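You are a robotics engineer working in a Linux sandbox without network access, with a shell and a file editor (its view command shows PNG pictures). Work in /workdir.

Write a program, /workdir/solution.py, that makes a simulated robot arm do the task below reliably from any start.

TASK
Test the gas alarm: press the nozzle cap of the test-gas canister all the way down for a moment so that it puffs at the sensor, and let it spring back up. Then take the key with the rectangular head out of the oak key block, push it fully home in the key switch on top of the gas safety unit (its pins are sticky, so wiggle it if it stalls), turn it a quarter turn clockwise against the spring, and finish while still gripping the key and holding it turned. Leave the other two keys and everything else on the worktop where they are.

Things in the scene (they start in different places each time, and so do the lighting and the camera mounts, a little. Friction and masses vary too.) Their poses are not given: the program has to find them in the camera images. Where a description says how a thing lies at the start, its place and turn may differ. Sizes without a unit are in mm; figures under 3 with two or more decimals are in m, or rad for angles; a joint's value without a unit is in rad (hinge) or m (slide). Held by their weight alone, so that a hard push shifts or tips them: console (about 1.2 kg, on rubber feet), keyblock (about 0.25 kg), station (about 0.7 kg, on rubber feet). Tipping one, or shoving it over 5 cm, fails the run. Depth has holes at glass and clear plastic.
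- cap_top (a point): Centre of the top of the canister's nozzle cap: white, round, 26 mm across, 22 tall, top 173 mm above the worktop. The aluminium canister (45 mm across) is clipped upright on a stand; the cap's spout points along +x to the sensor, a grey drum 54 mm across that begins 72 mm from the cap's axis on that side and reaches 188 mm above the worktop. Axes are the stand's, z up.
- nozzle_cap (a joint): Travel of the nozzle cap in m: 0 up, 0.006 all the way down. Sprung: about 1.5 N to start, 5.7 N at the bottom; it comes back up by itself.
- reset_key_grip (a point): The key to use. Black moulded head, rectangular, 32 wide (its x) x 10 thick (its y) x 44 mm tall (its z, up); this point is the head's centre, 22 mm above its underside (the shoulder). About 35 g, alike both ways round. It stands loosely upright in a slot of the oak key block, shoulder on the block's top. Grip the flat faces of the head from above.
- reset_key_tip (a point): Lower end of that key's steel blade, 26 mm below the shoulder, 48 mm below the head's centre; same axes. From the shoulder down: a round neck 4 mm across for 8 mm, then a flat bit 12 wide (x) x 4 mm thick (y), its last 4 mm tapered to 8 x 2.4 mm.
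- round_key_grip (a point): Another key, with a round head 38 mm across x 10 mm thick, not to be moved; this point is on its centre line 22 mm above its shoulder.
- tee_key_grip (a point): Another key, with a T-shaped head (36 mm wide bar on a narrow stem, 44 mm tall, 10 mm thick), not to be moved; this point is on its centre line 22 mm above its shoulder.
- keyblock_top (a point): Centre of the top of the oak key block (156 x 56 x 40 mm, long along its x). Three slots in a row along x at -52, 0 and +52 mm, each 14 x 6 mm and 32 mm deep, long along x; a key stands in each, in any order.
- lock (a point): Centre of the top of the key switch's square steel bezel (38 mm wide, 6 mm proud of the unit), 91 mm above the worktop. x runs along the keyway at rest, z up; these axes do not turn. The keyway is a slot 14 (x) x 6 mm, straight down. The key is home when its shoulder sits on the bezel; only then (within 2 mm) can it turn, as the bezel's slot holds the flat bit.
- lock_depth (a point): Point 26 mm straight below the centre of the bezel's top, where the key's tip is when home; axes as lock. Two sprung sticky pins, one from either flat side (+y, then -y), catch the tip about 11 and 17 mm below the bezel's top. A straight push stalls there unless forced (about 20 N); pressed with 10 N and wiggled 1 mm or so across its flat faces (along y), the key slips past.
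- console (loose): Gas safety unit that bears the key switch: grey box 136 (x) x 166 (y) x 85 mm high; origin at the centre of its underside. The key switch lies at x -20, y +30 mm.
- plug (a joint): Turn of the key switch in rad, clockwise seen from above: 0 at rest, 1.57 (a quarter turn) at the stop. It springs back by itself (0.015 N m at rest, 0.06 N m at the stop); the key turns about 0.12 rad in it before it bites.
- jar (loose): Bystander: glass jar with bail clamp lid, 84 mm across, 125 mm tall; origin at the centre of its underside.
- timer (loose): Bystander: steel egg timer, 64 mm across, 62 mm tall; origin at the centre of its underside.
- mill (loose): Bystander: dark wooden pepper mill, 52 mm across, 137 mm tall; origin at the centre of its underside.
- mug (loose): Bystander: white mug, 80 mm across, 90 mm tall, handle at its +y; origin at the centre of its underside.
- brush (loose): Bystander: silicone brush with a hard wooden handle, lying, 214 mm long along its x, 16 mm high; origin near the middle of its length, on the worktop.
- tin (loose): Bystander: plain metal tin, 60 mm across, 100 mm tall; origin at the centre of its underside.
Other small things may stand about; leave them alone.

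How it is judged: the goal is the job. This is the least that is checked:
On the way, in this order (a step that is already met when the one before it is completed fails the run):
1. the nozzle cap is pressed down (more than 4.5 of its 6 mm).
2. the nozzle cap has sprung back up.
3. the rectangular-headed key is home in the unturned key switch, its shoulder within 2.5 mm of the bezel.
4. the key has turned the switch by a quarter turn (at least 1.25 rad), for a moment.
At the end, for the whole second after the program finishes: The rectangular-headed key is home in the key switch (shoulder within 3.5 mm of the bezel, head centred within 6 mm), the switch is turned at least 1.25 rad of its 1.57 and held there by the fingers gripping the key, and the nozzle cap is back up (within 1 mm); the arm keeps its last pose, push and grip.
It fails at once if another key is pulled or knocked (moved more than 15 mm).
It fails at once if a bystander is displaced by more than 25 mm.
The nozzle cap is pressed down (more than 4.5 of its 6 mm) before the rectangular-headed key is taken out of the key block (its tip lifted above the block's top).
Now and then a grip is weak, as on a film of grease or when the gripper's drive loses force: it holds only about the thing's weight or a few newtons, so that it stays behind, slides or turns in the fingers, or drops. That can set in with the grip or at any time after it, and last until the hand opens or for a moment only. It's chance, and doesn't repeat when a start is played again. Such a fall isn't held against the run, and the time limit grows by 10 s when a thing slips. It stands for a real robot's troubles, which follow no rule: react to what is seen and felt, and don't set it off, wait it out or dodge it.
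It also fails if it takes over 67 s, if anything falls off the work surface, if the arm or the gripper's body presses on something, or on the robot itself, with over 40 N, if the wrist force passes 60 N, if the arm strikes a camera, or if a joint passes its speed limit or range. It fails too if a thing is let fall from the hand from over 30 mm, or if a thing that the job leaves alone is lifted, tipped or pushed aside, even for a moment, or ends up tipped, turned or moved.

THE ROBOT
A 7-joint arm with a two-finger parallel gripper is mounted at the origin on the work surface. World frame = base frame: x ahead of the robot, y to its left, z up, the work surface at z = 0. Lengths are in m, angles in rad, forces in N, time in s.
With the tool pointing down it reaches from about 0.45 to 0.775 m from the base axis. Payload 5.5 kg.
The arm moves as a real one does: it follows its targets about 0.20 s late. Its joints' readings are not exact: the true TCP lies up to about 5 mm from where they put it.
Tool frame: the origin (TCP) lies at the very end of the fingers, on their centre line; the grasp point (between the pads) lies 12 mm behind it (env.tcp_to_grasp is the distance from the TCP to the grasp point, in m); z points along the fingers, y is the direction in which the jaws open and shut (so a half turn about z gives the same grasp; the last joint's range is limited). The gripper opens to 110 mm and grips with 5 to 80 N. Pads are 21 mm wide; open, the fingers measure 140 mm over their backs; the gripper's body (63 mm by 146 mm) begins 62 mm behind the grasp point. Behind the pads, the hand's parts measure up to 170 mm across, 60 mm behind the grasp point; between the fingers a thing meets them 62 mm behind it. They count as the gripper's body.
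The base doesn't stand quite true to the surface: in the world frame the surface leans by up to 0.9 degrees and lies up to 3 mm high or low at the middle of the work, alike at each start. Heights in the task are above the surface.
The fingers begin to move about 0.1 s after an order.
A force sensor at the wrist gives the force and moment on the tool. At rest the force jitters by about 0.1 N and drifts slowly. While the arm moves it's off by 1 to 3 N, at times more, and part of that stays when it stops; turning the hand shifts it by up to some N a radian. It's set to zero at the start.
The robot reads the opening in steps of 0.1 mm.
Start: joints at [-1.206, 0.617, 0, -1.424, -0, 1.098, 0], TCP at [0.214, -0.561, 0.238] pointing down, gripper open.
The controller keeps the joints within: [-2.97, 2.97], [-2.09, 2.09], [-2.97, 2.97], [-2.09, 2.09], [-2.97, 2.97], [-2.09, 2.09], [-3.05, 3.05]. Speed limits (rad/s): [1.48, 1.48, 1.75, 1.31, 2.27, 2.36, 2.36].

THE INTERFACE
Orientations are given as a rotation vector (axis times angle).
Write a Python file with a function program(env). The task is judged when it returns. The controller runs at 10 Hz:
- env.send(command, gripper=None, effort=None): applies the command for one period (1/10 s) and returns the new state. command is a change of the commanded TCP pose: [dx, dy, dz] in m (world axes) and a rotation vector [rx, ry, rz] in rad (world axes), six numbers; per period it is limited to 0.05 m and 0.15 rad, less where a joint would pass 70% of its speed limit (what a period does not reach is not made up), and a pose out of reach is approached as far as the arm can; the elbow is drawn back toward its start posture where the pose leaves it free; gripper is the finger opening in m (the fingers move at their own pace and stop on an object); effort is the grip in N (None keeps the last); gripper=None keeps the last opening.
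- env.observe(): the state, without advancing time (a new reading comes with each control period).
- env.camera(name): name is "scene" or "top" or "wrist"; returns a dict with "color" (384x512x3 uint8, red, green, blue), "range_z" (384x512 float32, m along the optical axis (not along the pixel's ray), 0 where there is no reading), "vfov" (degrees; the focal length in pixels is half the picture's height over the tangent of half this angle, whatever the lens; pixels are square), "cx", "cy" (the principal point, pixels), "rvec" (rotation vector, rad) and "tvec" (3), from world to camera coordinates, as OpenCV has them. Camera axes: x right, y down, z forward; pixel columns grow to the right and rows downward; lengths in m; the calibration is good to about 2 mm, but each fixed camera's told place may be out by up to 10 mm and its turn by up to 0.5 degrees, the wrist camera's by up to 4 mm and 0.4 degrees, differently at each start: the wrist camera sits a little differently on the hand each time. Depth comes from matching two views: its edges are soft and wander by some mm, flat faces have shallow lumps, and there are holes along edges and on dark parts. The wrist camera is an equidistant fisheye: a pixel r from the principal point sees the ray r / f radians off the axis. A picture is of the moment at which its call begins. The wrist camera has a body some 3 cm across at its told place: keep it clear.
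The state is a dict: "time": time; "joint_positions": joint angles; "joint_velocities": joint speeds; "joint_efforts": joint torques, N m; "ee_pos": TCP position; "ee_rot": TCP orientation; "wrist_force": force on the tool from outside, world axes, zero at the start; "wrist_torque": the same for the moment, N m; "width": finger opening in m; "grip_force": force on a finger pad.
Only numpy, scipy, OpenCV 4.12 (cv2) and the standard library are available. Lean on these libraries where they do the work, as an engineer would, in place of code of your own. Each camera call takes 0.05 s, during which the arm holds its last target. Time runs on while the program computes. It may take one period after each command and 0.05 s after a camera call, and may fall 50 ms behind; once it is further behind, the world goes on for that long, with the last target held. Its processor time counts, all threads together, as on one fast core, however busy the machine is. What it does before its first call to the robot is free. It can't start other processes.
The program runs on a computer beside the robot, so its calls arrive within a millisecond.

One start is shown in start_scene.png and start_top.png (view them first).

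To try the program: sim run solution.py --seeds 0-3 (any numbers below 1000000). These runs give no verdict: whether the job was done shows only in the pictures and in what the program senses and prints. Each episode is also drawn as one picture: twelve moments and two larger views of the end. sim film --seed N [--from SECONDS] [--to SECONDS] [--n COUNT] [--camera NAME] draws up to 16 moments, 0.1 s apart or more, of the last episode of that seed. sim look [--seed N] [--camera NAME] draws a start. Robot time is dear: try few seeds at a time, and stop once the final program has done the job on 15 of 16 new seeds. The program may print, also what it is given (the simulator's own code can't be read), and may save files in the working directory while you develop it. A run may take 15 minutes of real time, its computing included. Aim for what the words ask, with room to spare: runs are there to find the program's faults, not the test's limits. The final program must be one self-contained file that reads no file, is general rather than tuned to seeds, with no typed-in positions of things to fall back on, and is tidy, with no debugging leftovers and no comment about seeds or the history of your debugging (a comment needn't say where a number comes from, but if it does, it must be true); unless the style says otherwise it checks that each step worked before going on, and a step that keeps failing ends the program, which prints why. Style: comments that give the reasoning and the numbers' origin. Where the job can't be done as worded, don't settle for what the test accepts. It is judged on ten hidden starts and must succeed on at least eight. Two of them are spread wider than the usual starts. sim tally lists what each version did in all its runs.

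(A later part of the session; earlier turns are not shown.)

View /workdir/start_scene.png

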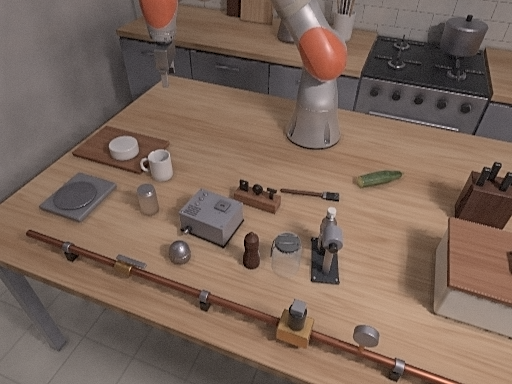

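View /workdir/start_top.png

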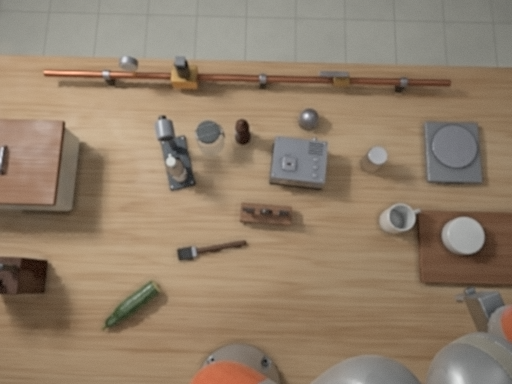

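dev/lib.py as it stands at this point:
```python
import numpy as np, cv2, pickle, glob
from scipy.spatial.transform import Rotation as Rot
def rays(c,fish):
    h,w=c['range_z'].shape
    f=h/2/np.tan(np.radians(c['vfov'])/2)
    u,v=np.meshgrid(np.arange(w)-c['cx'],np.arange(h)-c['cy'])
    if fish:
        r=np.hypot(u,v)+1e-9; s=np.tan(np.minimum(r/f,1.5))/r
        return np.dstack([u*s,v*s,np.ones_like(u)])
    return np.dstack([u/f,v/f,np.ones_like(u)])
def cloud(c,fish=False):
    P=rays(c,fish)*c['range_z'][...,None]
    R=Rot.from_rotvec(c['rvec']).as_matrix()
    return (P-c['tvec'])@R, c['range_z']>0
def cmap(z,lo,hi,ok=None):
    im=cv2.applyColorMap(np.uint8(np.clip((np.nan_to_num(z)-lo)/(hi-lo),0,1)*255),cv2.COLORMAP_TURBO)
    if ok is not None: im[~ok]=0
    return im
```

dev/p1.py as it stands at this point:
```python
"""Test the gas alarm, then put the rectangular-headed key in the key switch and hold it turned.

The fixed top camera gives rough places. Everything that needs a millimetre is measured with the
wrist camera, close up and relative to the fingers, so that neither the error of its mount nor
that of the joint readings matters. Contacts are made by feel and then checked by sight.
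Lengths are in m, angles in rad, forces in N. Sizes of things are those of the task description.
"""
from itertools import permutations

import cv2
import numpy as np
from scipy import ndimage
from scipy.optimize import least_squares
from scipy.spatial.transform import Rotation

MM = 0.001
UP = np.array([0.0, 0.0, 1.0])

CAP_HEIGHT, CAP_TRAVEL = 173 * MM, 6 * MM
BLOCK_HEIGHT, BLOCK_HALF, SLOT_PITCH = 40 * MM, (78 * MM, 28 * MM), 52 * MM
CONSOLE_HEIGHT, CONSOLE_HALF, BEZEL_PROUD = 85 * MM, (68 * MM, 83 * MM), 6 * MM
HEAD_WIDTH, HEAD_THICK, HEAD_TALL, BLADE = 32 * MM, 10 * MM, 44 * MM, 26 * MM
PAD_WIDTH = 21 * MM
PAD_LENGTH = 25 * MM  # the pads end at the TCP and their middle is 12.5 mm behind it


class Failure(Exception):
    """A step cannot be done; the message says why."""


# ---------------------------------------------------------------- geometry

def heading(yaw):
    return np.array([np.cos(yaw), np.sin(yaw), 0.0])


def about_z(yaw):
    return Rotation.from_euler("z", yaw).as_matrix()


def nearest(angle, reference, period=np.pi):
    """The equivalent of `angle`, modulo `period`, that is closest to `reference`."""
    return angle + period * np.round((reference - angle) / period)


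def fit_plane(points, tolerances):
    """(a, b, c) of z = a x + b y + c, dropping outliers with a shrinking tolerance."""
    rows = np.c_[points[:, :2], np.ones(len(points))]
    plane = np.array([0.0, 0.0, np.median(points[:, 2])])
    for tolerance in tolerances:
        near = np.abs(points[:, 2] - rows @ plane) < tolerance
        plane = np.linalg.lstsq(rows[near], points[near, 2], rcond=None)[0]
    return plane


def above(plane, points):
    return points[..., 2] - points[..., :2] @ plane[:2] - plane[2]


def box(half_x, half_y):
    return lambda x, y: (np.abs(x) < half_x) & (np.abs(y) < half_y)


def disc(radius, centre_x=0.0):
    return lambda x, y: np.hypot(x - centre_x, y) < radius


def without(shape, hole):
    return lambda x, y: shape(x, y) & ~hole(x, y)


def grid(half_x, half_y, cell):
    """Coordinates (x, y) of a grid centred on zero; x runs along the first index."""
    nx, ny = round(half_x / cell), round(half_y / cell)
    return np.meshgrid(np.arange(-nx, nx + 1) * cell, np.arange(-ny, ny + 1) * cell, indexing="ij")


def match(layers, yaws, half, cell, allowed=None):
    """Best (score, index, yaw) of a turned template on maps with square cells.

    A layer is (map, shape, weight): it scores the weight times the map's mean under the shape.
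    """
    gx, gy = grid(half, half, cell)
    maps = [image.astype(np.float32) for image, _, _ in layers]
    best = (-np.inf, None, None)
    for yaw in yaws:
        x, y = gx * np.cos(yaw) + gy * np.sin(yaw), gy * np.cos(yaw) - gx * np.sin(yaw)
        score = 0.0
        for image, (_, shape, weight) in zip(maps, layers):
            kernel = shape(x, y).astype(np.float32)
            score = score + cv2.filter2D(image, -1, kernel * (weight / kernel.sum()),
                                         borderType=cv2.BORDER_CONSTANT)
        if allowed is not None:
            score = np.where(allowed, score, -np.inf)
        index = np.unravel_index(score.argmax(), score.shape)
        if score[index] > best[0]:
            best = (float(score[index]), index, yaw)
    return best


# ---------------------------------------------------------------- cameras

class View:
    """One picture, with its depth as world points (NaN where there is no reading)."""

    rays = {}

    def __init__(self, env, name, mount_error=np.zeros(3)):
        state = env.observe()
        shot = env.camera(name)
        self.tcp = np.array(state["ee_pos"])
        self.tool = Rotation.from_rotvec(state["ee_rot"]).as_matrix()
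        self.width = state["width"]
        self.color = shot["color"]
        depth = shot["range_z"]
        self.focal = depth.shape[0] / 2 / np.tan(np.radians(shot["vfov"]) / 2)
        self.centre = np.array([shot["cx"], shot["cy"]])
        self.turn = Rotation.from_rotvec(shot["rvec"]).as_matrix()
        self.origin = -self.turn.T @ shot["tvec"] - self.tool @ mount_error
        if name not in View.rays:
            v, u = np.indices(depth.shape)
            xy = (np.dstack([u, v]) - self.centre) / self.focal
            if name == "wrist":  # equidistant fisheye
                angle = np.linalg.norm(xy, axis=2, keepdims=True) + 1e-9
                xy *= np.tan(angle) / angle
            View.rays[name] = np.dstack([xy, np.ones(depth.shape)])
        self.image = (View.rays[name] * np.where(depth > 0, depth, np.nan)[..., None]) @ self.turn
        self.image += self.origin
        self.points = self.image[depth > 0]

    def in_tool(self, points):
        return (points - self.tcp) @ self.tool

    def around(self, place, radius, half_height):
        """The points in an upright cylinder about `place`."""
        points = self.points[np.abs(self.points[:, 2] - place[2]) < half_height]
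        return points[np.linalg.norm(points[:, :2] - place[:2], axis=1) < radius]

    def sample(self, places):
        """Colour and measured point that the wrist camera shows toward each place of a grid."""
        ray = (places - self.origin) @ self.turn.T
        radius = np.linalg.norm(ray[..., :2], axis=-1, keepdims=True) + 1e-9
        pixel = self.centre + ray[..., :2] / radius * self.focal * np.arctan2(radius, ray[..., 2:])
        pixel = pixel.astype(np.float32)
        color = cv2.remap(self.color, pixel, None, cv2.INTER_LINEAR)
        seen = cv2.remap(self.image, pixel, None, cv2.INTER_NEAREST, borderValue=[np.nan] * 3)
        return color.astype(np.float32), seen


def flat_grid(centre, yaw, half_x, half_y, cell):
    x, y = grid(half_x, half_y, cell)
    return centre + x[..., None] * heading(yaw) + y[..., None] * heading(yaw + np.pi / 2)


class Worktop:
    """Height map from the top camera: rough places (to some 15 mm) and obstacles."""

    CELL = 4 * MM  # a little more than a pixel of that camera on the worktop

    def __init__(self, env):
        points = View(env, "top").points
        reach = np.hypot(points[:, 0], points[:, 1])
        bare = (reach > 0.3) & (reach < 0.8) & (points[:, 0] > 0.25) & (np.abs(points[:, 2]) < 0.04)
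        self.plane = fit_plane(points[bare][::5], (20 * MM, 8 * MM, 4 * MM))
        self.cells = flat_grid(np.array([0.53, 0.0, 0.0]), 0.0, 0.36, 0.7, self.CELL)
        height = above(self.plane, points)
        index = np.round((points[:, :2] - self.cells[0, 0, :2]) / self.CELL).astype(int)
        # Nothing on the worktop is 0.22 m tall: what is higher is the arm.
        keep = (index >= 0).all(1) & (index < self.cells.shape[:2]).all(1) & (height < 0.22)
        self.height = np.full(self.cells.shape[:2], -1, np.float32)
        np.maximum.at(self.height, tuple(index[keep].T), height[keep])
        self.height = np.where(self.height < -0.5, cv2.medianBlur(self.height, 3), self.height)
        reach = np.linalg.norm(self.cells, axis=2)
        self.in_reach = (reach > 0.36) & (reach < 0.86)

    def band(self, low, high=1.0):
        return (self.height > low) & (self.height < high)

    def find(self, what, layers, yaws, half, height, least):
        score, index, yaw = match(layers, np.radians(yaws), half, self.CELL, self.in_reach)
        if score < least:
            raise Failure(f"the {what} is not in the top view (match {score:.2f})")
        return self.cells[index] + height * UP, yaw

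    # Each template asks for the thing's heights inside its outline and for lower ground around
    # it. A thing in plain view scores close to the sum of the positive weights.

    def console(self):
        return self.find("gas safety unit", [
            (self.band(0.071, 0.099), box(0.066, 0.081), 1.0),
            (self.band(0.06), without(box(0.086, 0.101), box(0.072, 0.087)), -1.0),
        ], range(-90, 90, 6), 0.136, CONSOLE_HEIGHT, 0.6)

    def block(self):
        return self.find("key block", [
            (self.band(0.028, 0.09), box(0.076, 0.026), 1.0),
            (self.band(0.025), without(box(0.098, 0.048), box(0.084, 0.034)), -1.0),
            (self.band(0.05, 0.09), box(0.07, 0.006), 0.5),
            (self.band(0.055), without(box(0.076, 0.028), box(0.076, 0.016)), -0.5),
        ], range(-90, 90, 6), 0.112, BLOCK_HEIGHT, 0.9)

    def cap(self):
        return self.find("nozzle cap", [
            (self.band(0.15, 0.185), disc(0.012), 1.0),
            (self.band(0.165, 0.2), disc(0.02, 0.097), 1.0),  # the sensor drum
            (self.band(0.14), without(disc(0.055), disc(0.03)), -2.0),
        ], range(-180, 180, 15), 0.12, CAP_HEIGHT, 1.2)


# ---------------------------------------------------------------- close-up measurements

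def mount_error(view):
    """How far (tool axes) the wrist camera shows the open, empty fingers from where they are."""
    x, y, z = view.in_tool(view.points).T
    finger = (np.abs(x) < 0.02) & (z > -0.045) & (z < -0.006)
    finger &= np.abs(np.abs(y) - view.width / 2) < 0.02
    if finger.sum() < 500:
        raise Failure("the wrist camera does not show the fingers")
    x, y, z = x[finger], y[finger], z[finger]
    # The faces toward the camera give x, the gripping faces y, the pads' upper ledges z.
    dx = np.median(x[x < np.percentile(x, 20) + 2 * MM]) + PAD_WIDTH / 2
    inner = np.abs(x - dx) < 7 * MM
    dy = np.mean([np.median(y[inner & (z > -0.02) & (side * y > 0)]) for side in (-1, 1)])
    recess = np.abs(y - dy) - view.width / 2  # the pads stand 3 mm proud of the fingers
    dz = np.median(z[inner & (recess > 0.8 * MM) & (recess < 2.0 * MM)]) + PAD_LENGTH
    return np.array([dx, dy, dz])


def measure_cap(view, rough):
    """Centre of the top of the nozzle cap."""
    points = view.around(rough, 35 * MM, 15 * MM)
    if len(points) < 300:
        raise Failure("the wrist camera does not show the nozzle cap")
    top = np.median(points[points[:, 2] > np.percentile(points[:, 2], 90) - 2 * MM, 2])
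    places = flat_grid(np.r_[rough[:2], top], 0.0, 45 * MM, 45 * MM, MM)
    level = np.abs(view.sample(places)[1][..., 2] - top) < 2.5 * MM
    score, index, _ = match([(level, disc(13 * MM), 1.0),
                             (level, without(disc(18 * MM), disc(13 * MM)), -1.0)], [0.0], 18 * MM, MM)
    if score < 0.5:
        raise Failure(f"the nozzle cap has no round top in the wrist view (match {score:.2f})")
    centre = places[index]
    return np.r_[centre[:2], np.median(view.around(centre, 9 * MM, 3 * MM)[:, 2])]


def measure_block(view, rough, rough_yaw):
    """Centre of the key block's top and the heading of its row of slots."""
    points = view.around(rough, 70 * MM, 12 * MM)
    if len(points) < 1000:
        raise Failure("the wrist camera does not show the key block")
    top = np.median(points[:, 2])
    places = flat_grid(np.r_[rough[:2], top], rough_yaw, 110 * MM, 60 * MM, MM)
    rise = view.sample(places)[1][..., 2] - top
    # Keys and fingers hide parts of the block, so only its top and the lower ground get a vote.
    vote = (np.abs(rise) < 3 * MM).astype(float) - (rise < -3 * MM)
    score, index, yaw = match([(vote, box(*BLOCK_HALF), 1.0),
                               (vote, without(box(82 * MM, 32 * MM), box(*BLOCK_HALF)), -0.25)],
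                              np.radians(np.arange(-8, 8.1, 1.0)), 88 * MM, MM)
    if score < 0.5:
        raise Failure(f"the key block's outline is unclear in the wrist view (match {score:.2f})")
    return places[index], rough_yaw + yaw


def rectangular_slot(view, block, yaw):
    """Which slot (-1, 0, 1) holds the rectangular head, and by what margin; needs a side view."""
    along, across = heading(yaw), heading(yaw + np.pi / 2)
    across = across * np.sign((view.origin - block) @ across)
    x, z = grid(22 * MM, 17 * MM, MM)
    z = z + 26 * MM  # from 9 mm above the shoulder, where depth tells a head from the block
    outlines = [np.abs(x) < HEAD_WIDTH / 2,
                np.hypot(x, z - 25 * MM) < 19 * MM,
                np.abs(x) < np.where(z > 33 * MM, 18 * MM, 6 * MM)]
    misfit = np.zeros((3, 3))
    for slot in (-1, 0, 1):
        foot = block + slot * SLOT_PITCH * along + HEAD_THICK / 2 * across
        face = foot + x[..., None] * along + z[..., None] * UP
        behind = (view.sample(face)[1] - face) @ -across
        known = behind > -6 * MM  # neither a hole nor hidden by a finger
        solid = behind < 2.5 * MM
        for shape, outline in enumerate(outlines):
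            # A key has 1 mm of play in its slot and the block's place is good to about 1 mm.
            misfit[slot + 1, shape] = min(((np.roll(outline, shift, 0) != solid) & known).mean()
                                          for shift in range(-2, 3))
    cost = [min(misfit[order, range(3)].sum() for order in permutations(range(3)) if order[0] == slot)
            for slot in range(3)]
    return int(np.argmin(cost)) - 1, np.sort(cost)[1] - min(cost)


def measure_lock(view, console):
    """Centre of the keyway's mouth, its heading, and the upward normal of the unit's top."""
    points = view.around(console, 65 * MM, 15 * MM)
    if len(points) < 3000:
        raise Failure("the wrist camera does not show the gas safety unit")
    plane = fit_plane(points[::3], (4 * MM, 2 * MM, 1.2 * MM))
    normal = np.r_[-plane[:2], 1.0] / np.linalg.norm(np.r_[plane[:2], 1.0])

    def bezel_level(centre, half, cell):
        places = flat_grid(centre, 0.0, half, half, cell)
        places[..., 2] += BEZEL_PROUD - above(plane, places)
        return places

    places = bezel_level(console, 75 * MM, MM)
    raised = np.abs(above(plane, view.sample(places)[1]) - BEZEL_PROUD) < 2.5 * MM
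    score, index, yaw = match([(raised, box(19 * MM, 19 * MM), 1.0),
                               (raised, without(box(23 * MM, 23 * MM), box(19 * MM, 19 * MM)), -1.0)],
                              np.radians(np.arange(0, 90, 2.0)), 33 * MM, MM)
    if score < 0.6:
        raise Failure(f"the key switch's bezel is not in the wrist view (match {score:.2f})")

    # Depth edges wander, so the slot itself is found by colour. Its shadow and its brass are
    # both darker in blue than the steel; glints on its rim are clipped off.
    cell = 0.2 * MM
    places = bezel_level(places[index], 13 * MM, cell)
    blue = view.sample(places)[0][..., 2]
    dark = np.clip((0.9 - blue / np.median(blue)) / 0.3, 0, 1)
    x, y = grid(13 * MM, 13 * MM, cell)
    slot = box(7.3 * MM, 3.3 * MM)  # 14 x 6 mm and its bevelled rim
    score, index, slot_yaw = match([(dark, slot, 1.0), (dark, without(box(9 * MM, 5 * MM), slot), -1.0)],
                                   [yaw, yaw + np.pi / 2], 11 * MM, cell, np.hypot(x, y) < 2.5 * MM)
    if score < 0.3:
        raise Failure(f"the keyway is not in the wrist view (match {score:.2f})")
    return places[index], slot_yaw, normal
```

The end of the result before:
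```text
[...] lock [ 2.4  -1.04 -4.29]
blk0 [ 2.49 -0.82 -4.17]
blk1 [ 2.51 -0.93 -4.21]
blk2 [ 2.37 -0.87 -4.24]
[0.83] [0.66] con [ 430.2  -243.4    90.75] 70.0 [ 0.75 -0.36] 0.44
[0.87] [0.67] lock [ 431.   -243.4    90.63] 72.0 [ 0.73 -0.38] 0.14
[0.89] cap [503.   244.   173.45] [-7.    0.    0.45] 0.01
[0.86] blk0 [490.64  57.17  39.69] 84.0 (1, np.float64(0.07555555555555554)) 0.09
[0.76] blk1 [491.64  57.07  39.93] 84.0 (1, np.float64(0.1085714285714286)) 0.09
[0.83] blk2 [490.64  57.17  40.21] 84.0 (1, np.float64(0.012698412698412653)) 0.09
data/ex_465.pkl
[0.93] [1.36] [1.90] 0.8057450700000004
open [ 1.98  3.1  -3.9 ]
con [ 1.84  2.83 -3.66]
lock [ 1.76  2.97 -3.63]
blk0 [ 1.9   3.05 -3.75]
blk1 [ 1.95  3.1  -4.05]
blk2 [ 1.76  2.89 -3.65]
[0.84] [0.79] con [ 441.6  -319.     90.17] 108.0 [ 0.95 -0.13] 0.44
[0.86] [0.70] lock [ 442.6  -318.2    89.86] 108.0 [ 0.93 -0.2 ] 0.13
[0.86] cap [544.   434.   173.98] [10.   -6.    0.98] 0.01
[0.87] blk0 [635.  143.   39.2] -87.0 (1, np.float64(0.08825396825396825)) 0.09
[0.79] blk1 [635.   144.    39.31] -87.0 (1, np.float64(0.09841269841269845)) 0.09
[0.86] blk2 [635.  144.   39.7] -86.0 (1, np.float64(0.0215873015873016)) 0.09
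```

```bash
cd /workdir; cat > dev/t2.py <<'E'
from p1 import *
from lib import cmap
import pickle,glob
class E:
    def __init__(s,c,st): s.c=c;s.st=st
    def observe(s): return s.st
    def camera(s,n): return s.c
rows=[]
for f in sorted(glob.glob('data/ex_*')):
    D=pickle.load(open(f,'rb'))
    W=Worktop(E(D['top'],D['open'][1]));blk=W.block()
    e=mount_error(View(E(*D['con']),'wrist'))
    for n in ['blk0','blk1']:
        view=View(E(*D[n]),'wrist',e);block,yaw=measure_block(view,*blk)
        along, across = heading(yaw), heading(yaw + np.pi / 2)
        across = across * np.sign((view.origin - block) @ across)
        x,z=grid(.08,.03,MM);z=z+.025
        face=block+.005*across+x[...,None]*along+z[...,None]*UP
        c,p=view.sample(face);b=(p-face)@-across
        im=np.hstack([np.uint8(c[...,::-1]).transpose(1,0,2)[::-1],cmap(b,-.005,.012,~np.isnan(b)).transpose(1,0,2)[::-1],np.dstack([np.uint8(b<.0025)*255]*3).transpose(1,0,2)[::-1]])
        rows.append(cv2.resize(im,None,fx=3,fy=3,interpolation=0))
cv2.imwrite('pics/a.png',np.vstack(rows))
E
python3 dev/t2.py
```

View /workdir/pics/a.png

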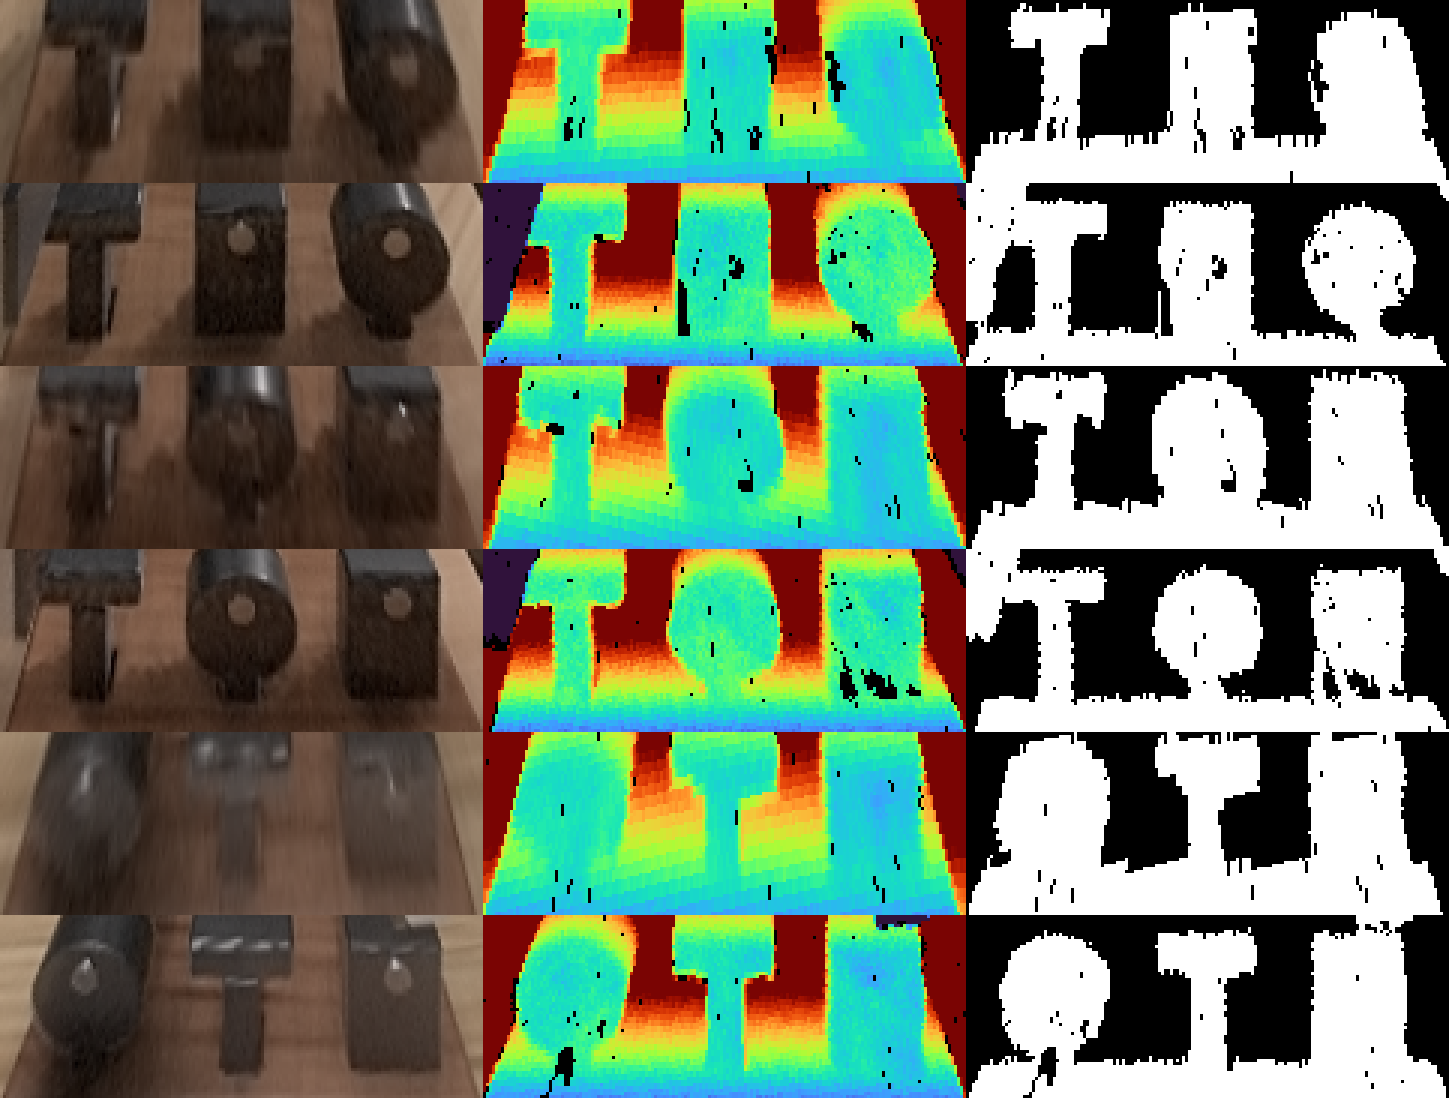

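```bash
cd /workdir; sed -i 's/solid = behind < 2.5 \* MM/solid = behind < 3 * MM/' dev/p1.py
cat >> dev/p1.py <<'E'


def measure_head(view, frame, origin):
    """Pose (x, z, tilt) of the key head's centre in the x-z plane of a frame; None if absent.

    The frame is like the tool's (z toward the blade), with the camera on its -x side and the
    head near its origin. The camera then sees the head's top and one narrow side.
    """
    x, y, z = ((view.points - origin) @ frame).T
    slab = (np.abs(y) < 3 * MM) & (np.abs(x) < 45 * MM) & (z > -45 * MM) & (z < 40 * MM)
    return fit_head(x[slab], z[slab])


def fit_head(x, z):
    if len(x) < 150:
        return None

    def distance(pose):
        dx, dz, tilt = x - pose[0], z - pose[1], pose[2]
        u = np.abs(dx * np.cos(tilt) - dz * np.sin(tilt)) - HEAD_WIDTH / 2
        v = np.abs(dx * np.sin(tilt) + dz * np.cos(tilt)) - HEAD_TALL / 2
        return np.hypot(np.maximum(u, 0), np.maximum(v, 0)) + np.minimum(np.maximum(u, v), 0)

    fits = [least_squares(distance, [0.0, depth, tilt], loss="cauchy", f_scale=0.7 * MM,
                          x_scale=[MM, MM, 0.05], max_nfev=20)
            for depth, tilt in ((0, 0), (12 * MM, 0), (0, 0.5), (0, -0.5))]
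    best = min(fits, key=lambda fit: fit.cost)
    print('head',(best.x*[1e3,1e3,57.3]).round(1),len(x),(np.abs(best.fun) < 1.5 * MM).mean().round(2))
    return best.x if (np.abs(best.fun) < 1.5 * MM).sum() > 150 else None
E
cat > dev/p2.py <<'E'


# ---------------------------------------------------------------- the arm

def hand_axes(yaw, pitch=0.0, lean=(0.0, 0.0)):
    """Tool axes: fingers down, x heading `yaw`, pitched about the jaw axis, leant in the world."""
    return (Rotation.from_rotvec([*lean, 0.0]) * Rotation.from_euler("ZXY", [yaw, np.pi, pitch])).as_matrix()


class Arm:
    """Keeps the commanded pose and sends smooth paths that stay below the speed limits."""

    def __init__(self, env):
        self.env = env
        self.state = env.observe()
        self.place = np.array(self.state["ee_pos"])
        self.axes = Rotation.from_rotvec(self.state["ee_rot"]).as_matrix()
        self.yaw = nearest(np.arctan2(self.axes[1, 0], self.axes[0, 0]),
                           self.neutral_yaw(self.place), 2 * np.pi)
        self.pitch, self.lean = 0.0, np.zeros(2)
        self.force_zero = np.zeros(3)
        self.mount_error = np.zeros(3)
        self.opening = self.effort = None

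    @staticmethod
    def neutral_yaw(place):
        """The yaw at which the last joint is in the middle of its range."""
        return np.arctan2(place[1], place[0]) + np.pi

    @property
    def tcp(self):
        return np.array(self.state["ee_pos"])

    @property
    def force(self):
        return self.state["wrist_force"] - self.force_zero

    def step(self, place=None):
        place = self.place if place is None else np.array(place)
        axes = hand_axes(self.yaw, self.pitch, self.lean)
        turn = Rotation.from_matrix(axes @ self.axes.T).as_rotvec()
        self.state = self.env.send(np.r_[place - self.place, turn], self.opening, self.effort)
        self.place, self.axes = place, axes

    def wait(self, periods):
        for _ in range(periods):
            self.step()

    def tare(self):
        readings = []
        for _ in range(2):
            self.step()
            readings.append(self.state["wrist_force"])
        self.force_zero = np.mean(readings, axis=0)

    def move(self, place, yaw=None, pitch=None, lean=None, speed=0.4, settle=4):
        """Go to a pose along an arc about the base, which keeps the path within reach."""
        def polar(p, *angles):
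            return np.r_[np.hypot(p[0], p[1]), np.arctan2(p[1], p[0]), p[2], np.hstack(angles)]

        start = polar(self.place, self.yaw, self.pitch, self.lean)
        span = polar(place, self.yaw if yaw is None else yaw, self.pitch if pitch is None else pitch,
                     self.lean if lean is None else lean) - start
        seconds = max(np.linalg.norm(place - self.place) / speed, abs(span[0]) / 0.17,
                      abs(span[1]) / 0.85, abs(span[2]) / 0.22, abs(span[3] - span[1]) / 1.4,
                      np.hypot(span[3], span[4]) / 1.35, abs(span[4]) / 0.7, 0.1)
        # The speed rises and falls over up to 0.4 s at either end.
        ramp = np.ones(int(np.clip(np.ceil(seconds * 10), 2, 4)))
        profile = np.convolve(np.ones(int(np.ceil(seconds * 10))), ramp)
        for share in np.cumsum(profile) / profile.sum():
            pose = start + share * span
            self.yaw, self.pitch, self.lean = pose[3], pose[4], pose[5:]
            self.step(pose[0] * heading(pose[1]) + pose[2] * UP)
        self.wait(settle)

    def grip(self, opening, effort=None):
        """Order an opening and wait until the fingers have stopped."""
        self.opening, self.effort = opening, effort
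        self.wait(2)
        for _ in range(20):
            before = self.state["width"]
            self.step()
            if abs(self.state["width"] - before) < 0.3 * MM:
                break
        return self.state["width"]

    def look(self):
        return View(self.env, "wrist", self.mount_error)


def program(env):
    arm = Arm(env)
    arm.mount_error = mount_error(arm.look())
    top = Worktop(env)
    console, cyaw = top.console(); block, byaw = top.block(); cap, pyaw = top.cap()
    arm.opening=0.06
    yaw=nearest(cyaw, arm.neutral_yaw(console))
    arm.move(console+0.03*heading(yaw)+0.14*UP, yaw)
    lock,lyaw,normal=measure_lock(arm.look(),console)
    arm.opening=0
    yaw=nearest(pyaw, arm.neutral_yaw(cap))
    arm.move(cap+0.03*heading(yaw)+0.06*UP, yaw)
    cap=measure_cap(arm.look(),cap)
    arm.move(cap+0.004*UP); arm.tare()
    for i in range(40):
        arm.step(arm.place-0.0005*UP)
        print('cap',((arm.place-cap)[2]*1e3).round(2),((arm.tcp-cap)[2]*1e3).round(2),arm.force.round(1))
        if arm.force[2]>8: break
    for i in range(4):
        arm.step();print('cap',((arm.place-cap)[2]*1e3).round(2),((arm.tcp-cap)[2]*1e3).round(2),arm.force.round(1))
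    arm.move(cap+0.02*UP,settle=0)
    arm.move(cap+0.03*heading(yaw)+0.05*UP)
    print(measure_cap(arm.look(),cap)-cap)
    yaw=nearest(byaw+np.pi/2, arm.neutral_yaw(block)); arm.opening=0.11
    arm.move(block+0.17*UP,yaw,settle=0)
    arm.move(block-0.01*heading(yaw)+0.085*UP)
    v=arm.look(); block,byaw=measure_block(v,block,byaw); slot,margin=rectangular_slot(v,block,byaw); print(slot,margin)
    foot=block+slot*SLOT_PITCH*heading(byaw); arm.opening=0.035
    yaw=nearest(byaw,np.pi/2); lean=np.cross(UP,normal)[:2]
    arm.move(foot+0.065*UP,yaw,lean=lean)
    v=arm.look(); b2,y2=measure_block(v,block,byaw); print((b2-block)*1e3,y2-byaw)
    foot=b2+slot*SLOT_PITCH*heading(y2)
    measure_head(v,arm.axes,foot+0.022*UP)
    arm.move(foot+0.019*UP,nearest(y2,yaw),speed=0.1); arm.tare()
    print('grip',arm.grip(0,60),arm.state['grip_force'],arm.force)
    v=arm.look();measure_head(v,v.tool,v.tcp)
    arm.move(foot+0.06*UP,speed=0.06);print(arm.force)
    v=arm.look();measure_head(v,v.tool,v.tcp)
    arm.move(foot+0.16*UP,settle=0)
    yaw=nearest(lyaw,yaw)
    arm.move(lock+0.03*heading(yaw)+0.11*UP,yaw,settle=0)
    arm.move(lock+0.03*heading(yaw)+0.055*UP)
    v=arm.look();h=measure_head(v,v.tool,v.tcp)
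    l2,ly2,n2=measure_lock(v,console);print((l2-lock)*1e3,ly2-lyaw,n2-normal);lock=l2
    yaw=nearest(ly2,yaw); tip=np.array([h[0],0,h[1]+0.048])
    ax=hand_axes(yaw,0,lean)
    arm.move(lock+0.003*normal-ax@tip,yaw); arm.tare()
    base=arm.place.copy(); d=0
    def rep(s): print(s,round(d*1e3-3,1),((arm.tcp+ax@tip-lock)@ax*1e3).round(2),(arm.force@ax).round(1),round(arm.state['width']*1e3,1),round(arm.state['grip_force']))
    for i in range(70):
        f=arm.force[2]
        d+=np.clip((10-f)*0.0001,-0.0005,0.0007)
        w=0.001*np.sin(i*2*np.pi/8) if d>0.011 else 0
        arm.step(base-d*normal+w*ax[:,1]);rep('in')
        if (arm.tcp+ax@tip-lock)@ax[:,2]>0.024 and f>7: break
    arm.step(base-d*normal);arm.wait(3);rep('home')
    v=arm.look();measure_head(v,v.tool,v.tcp);measure_head(v,arm.axes,lock+0.022*normal)
    if (arm.tcp+ax@tip-lock)@ax[:,2]<0.023: return
    p0=arm.place.copy(); t0=arm.state['wrist_torque'].copy()
    for a in np.r_[np.arange(0.08,1.4,0.08),np.arange(1.4,1.72,0.03),1.7,1.7,1.7]:
        arm.yaw=yaw-a
        arm.step(lock+Rotation.from_rotvec(-a*normal).apply(p0-lock))
        print('turn',round(a,2),arm.force.round(1),(arm.state['wrist_torque']-t0).round(3),round(arm.state['width']*1e3,1),arm.state['joint_positions'][6].round(2))
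        if abs((arm.state['wrist_torque']-t0)[2])>0.3:break
    arm.wait(3);arm.look()
E
cat > dev/wrap.py <<'E'


import pickle as _pk, time as _tm
_program = program
class _Rec:
    def __init__(s, env): s.e=env; s.shots=[]; s.log=[]; s.tcp_to_grasp=env.tcp_to_grasp
    def observe(s): return s.e.observe()
    def send(s,c,g=None,e=None):
        st=s.e.send(c,g,e); s.log.append((np.array(c),g,e,st)); return st
    def camera(s,n):
        st=s.e.observe(); c=s.e.camera(n); s.shots.append((n,c,st)); return c
def program(env):
    r=_Rec(env)
    try: _program(r)
    finally:
        name='data/run_%d.pkl'%(_tm.time_ns()//1000%10**10)
        _pk.dump((r.shots,r.log),open(name,'wb')); print(name)
E
cat dev/p1.py dev/p2.py dev/wrap.py > dev/try.py; sim run dev/try.py --seeds 0
```

```text
seed 0: ran (30.36 s, 1.36 s of it while the program computed)
  peaks (forces smoothed over 0.04 s; joint_speed as a share of its limit): {'wrist_N': 45.45, 'joint_speed': 0.51}
  printed:
    cap 3.5 4.0 [-0.1  0.2 -0. ]
    cap 3.0 3.77 [ 0.  0. -0.]
    cap 2.5 3.37 [-0.2 -0.1 -0.1]
    cap 2.0 2.92 [-0.  -0.  -0.1]
    cap 1.5 2.44 [-0.2  0.   0. ]
    cap 1.0 1.94 [-0.4 -0.2  1.4]
    cap 0.5 1.47 [-0.4 -0.   1.7]
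    cap 0.0 0.99 [-0.9 -0.1  1.9]
    cap -0.5 0.49 [-1.1 -0.2  2.6]
    cap -1.0 0.01 [-1.2 -0.2  2.7]
    cap -1.5 -0.48 [-1.3 -0.2  3.1]
    cap -2.0 -0.98 [-1.3 -0.2  3.4]
    cap -2.5 -1.47 [-1.3 -0.6  3.5]
    cap -3.0 -1.96 [-1.4 -0.7  4.1]
    cap -3.5 -2.45 [-1.4 -0.8  4.3]
    cap -4.0 -2.94 [-1.4 -0.6  4.6]
    cap -4.5 -3.44 [-1.6 -0.6  4.9]
    cap -5.0 -3.94 [-1.6 -0.5  5.3]
    cap -5.5 -4.27 [-4.3 -1.8 16.2]
    cap -5.5 -4.48 [-6.9 -3.2 25.6]
    cap -5.5 -4.59 [-8.1 -3.7 30.3]
    cap -5.5 -4.63 [-8.7 -4.1 32.1]
    cap -5.5 -4.63 [-8.9 -4.1 32.7]
    [0.         0.001      0.00015031]
    1 0.07809523809523805
    [-0.10452846 -0.9945219   0.72278373] 0.0
    head [ 0.1  0.1 -1.2] 1074 0.71
    grip 0.009701999999999999 59.989110231399536 [ 0.07976056  0.08769996 -0.12411393]
    head [ 0.6 -2.7 -0.7] 1732 0.77
    [ 0.10785777  0.35226396 -0.47957834]
    head [ 0.7 -2.8 -0.7] 1457 0.86
    head [ 0.7 -2.8 -0.5] 1276 0.98
    [ 1.         -1.          0.60049331] 0.0 [-5.18837917e-03  7.99723579e-03  7.10326392e-05]
    in -2.3 [ 0.03 -0.01 -2.96] [ 0.1  0.1 -0. ] 9.7 60
    in -1.6 [ 0.01 -0.   -2.67] [ 0.1 -0.1 -0.1] 9.7 60
    in -0.9 [ 0.01 -0.02 -2.13] [-0.  -0.1 -0.3] 9.7 60
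    in -0.2 [ 0.01 -0.02 -1.48] [ 0.1 -0.1 -0.1] 9.7 60
    in 0.5 [ 0.   -0.02 -0.8 ] [-0.1 -0.3 -0.1] 9.7 60
    in 1.2 [ 0.01 -0.02 -0.11] [ 0.1 -0.2 -0.3] 9.7 60
    in 1.9 [ 0.01 -0.02  0.59] [ 0.2 -0.1 -0.4] 9.7 60
    in 2.6 [-0.   -0.01  1.28] [ 0.2 -0.4 -0.6] 9.7 60
    in 3.3 [ 0.01 -0.02  1.98] [ 0.4 -0.5 -0.2] 9.7 60
    in 4.0 [ 0.   -0.01  2.69] [ 0.3 -0.4  0.1] 9.7 60
    in 4.7 [ 0.01 -0.01  3.38] [ 0.4 -0.4  0.2] 9.7 60
    in 5.4 [-0.   -0.01  4.08] [ 0.5 -0.2 -0.3] 9.7 60
    in 6.1 [ 0.01 -0.02  4.78] [ 0.1 -0.1 -0.4] 9.7 60
    in 6.8 [ 0.   -0.02  5.48] [ 0.4 -0.3 -0.2] 9.7 60
    in 7.5 [ 0.   -0.03  6.19] [ 0.1 -0.4 -0.4] 9.7 60
    in 8.2 [-0.   -0.04  6.88] [ 0.1 -0.3 -0.1] 9.7 60
    in 8.9 [-0.   -0.3   7.59] [ 0.1 -0.6 -0.3] 9.7 60
    in 9.6 [-0.   -0.23  8.28] [ 0.4 -0.5 -0.3] 9.7 60
    in 10.3 [0.   0.2  8.97] [ 0.4 -0.4 -0.3] 9.7 60
    in 11.0 [0.   0.6  9.68] [ 0.  -0.1 -0.1] 9.7 60
    in 11.7 [1.000e-02 6.800e-01 1.039e+01] [-0.  -0.2 -0.1] 9.7 60
    in 12.4 [ 0.    0.41 11.07] [ 0.1  0.2 -1.3] 9.7 60
    in 13.1 [-0.03  0.08 11.67] [ 0.6  2.1 -4.6] 9.7 60
    in 13.6 [-0.04 -0.02 12.22] [ 0.4  4.1 -4.9] 9.7 60
    in 14.2 [-0.04 -0.12 12.88] [-0.1  4.5 -3.7] 9.7 60
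    in 14.8 [-0.04  0.16 13.46] [ 0.2  4.  -2. ] 9.7 60
    in 15.5 [-0.04  0.53 14.12] [ 0.1  2.3 -1.7] 9.7 60
    in 16.2 [-0.02  0.85 14.81] [ 0.2  1.8 -1.1] 9.7 60
    in 16.9 [-0.02  0.93 15.51] [ 0.1  2.1 -1.3] 9.7 60
    in 17.6 [-0.03  0.76 16.16] [ 0.3  4.1 -1.8] 9.7 60
    in 18.3 [-0.03  0.4  16.79] [-0.   4.5 -2.4] 9.7 60
    in 19.0 [-0.04 -0.05 17.47] [ 0.3  4.  -3.3] 9.7 60
    in 19.7 [-0.02 -0.28 18.19] [ 0.3  2.4 -3.7] 9.7 60
    in 20.3 [-1.000e-02 -1.900e-01  1.894e+01] [ 0.4  0.4 -2.8] 9.7 60
    in 21.0 [ 0.    0.11 19.68] [ 0.1 -1.9 -1.7] 9.7 60
    in 21.7 [1.000e-02 3.500e-01 2.043e+01] [ 0.2 -3.4 -2.6] 9.7 60
    in 22.4 [ 0.03  0.38 21.15] [ 0.2 -3.2 -2.3] 9.7 60
    in 23.1 [1.000e-02 1.700e-01 2.182e+01] [-0.  -1.8 -2.3] 9.7 60
    in 23.8 [-0.   -0.14 22.46] [-0.2  0.2 -2.5] 9.7 60
    in 24.5 [-2.000e-02 -3.400e-01  2.308e+01] [ 0.4  2.4 -2.8] 9.7 60
    in 25.2 [-1.000e-02 -3.400e-01  2.374e+01] [ 0.6  2.1 -3.3] 9.7 60
    in 25.9 [-1.000e-02 -1.800e-01  2.448e+01] [ 0.2 -0.1 -2. ] 9.7 60
    in 26.6 [ 0.    0.09 25.25] [ 0.2 -2.  -1.8] 9.7 60
    in 27.3 [2.000e-02 3.200e-01 2.601e+01] [ 0.2 -3.7 -1.2] 9.7 60
    in 28.0 [1.00e-02 4.00e-01 2.65e+01] [  0.9  -8.6 -25.2] 9.7 60
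    in 27.5 [ 0.    0.37 26.68] [  2.2 -10.4 -42.5] 9.7 60
    home 27.5 [1.000e-02 2.500e-01 2.667e+01] [  2.5  -8.7 -40.4] 9.7 60
    head [ 0.6 -2.7 -0.8] 1935 0.68
    head [-0.1  0.7 -0.8] 1915 0.69
    turn 0.08 [-7.3  5.  41.1] [0.047 0.003 0.089] 9.7 1.36
    turn 0.16 [-5.6  3.2 39.5] [-0.322 -0.333  0.082] 9.7 1.39
    turn 0.24 [-4.2  3.5 39.7] [-0.273 -0.592  0.095] 9.7 1.44
    turn 0.32 [-3.8  3.3 39.7] [-0.264 -0.816  0.11 ] 9.7 1.5
    turn 0.4 [-3.2  2.9 40.5] [-0.273 -0.808  0.103] 9.7 1.56
    turn 0.48 [-3.9  3.  40.1] [-0.262 -0.781  0.12 ] 9.7 1.63
    turn 0.56 [-3.7  3.2 41. ] [-0.265 -0.779  0.111] 9.7 1.69
    turn 0.64 [-3.6  2.9 41.8] [-0.256 -0.755  0.12 ] 9.7 1.76
    turn 0.72 [-3.8  3.7 42.4] [-0.251 -0.755  0.125] 9.7 1.83
    turn 0.8 [-4.3  3.6 43.1] [-0.263 -0.737  0.124] 9.7 1.9
    turn 0.88 [-4.4  3.4 43.2] [-0.243 -0.734  0.123] 9.7 1.97
    turn 0.96 [-4.8  3.2 43.6] [-0.244 -0.741  0.132] 9.7 2.04
    turn 1.04 [-4.5  4.1 44.2] [-0.223 -0.748  0.132] 9.7 2.11
    turn 1.12 [-3.8  3.4 44.8] [-0.136 -0.956  0.131] 9.7 2.18
    turn 1.2 [-2.7  4.2 44.5] [-0.147 -1.014  0.129] 9.7 2.25
    turn 1.28 [-3.8  3.6 45.2] [-0.17  -1.045  0.145] 9.7 2.32
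    turn 1.36 [-3.   3.7 44.6] [-0.223 -1.054  0.137] 9.7 2.39
    turn 1.4 [-3.5  3.5 45.9] [-0.253 -1.051  0.129] 9.7 2.46
    turn 1.43 [-2.1  3.9 45.5] [-0.289 -1.276  0.111] 9.7 2.51
    turn 1.46 [-2.3  3.5 44.9] [-0.328 -1.312  0.109] 9.7 2.56
    turn 1.49 [-2.5  3.3 44.7] [-0.363 -1.324  0.112] 9.7 2.59
    turn 1.52 [-2.4  3.1 44.7] [-0.421 -1.299  0.117] 9.7 2.62
    turn 1.55 [-2.2  2.  44.1] [-0.603 -1.28   0.125] 9.7 2.66
    turn 1.58 [-2.5  2.2 43.8] [-0.67  -1.275  0.125] 9.7 2.69
    turn 1.61 [-2.6  1.9 43.9] [-0.703 -1.273  0.109] 9.7 2.72
    turn 1.64 [-2.4  2.1 43.2] [-0.767 -1.404  0.112] 9.7 2.75
    turn 1.67 [-2.1  1.6 43. ] [-0.815 -1.44   0.125] 9.7 2.78
    turn 1.7 [-1.8  1.7 43.2] [-0.734 -1.493  0.133] 9.7 2.81
    turn 1.7 [-1.9  1.8 43.3] [-0.697 -1.486  0.095] 9.7 2.84
    turn 1.7 [-1.9  1.5 42.9] [-0.825 -1.408  0.102] 9.7 2.85
    turn 1.7 [-1.5  1.6 42.7] [-0.881 -1.476  0.117] 9.7 2.86
    data/run_4414353938.pkl
seed 0 drawn, picture: /workdir/pics/film_12_0.png
1 run
```

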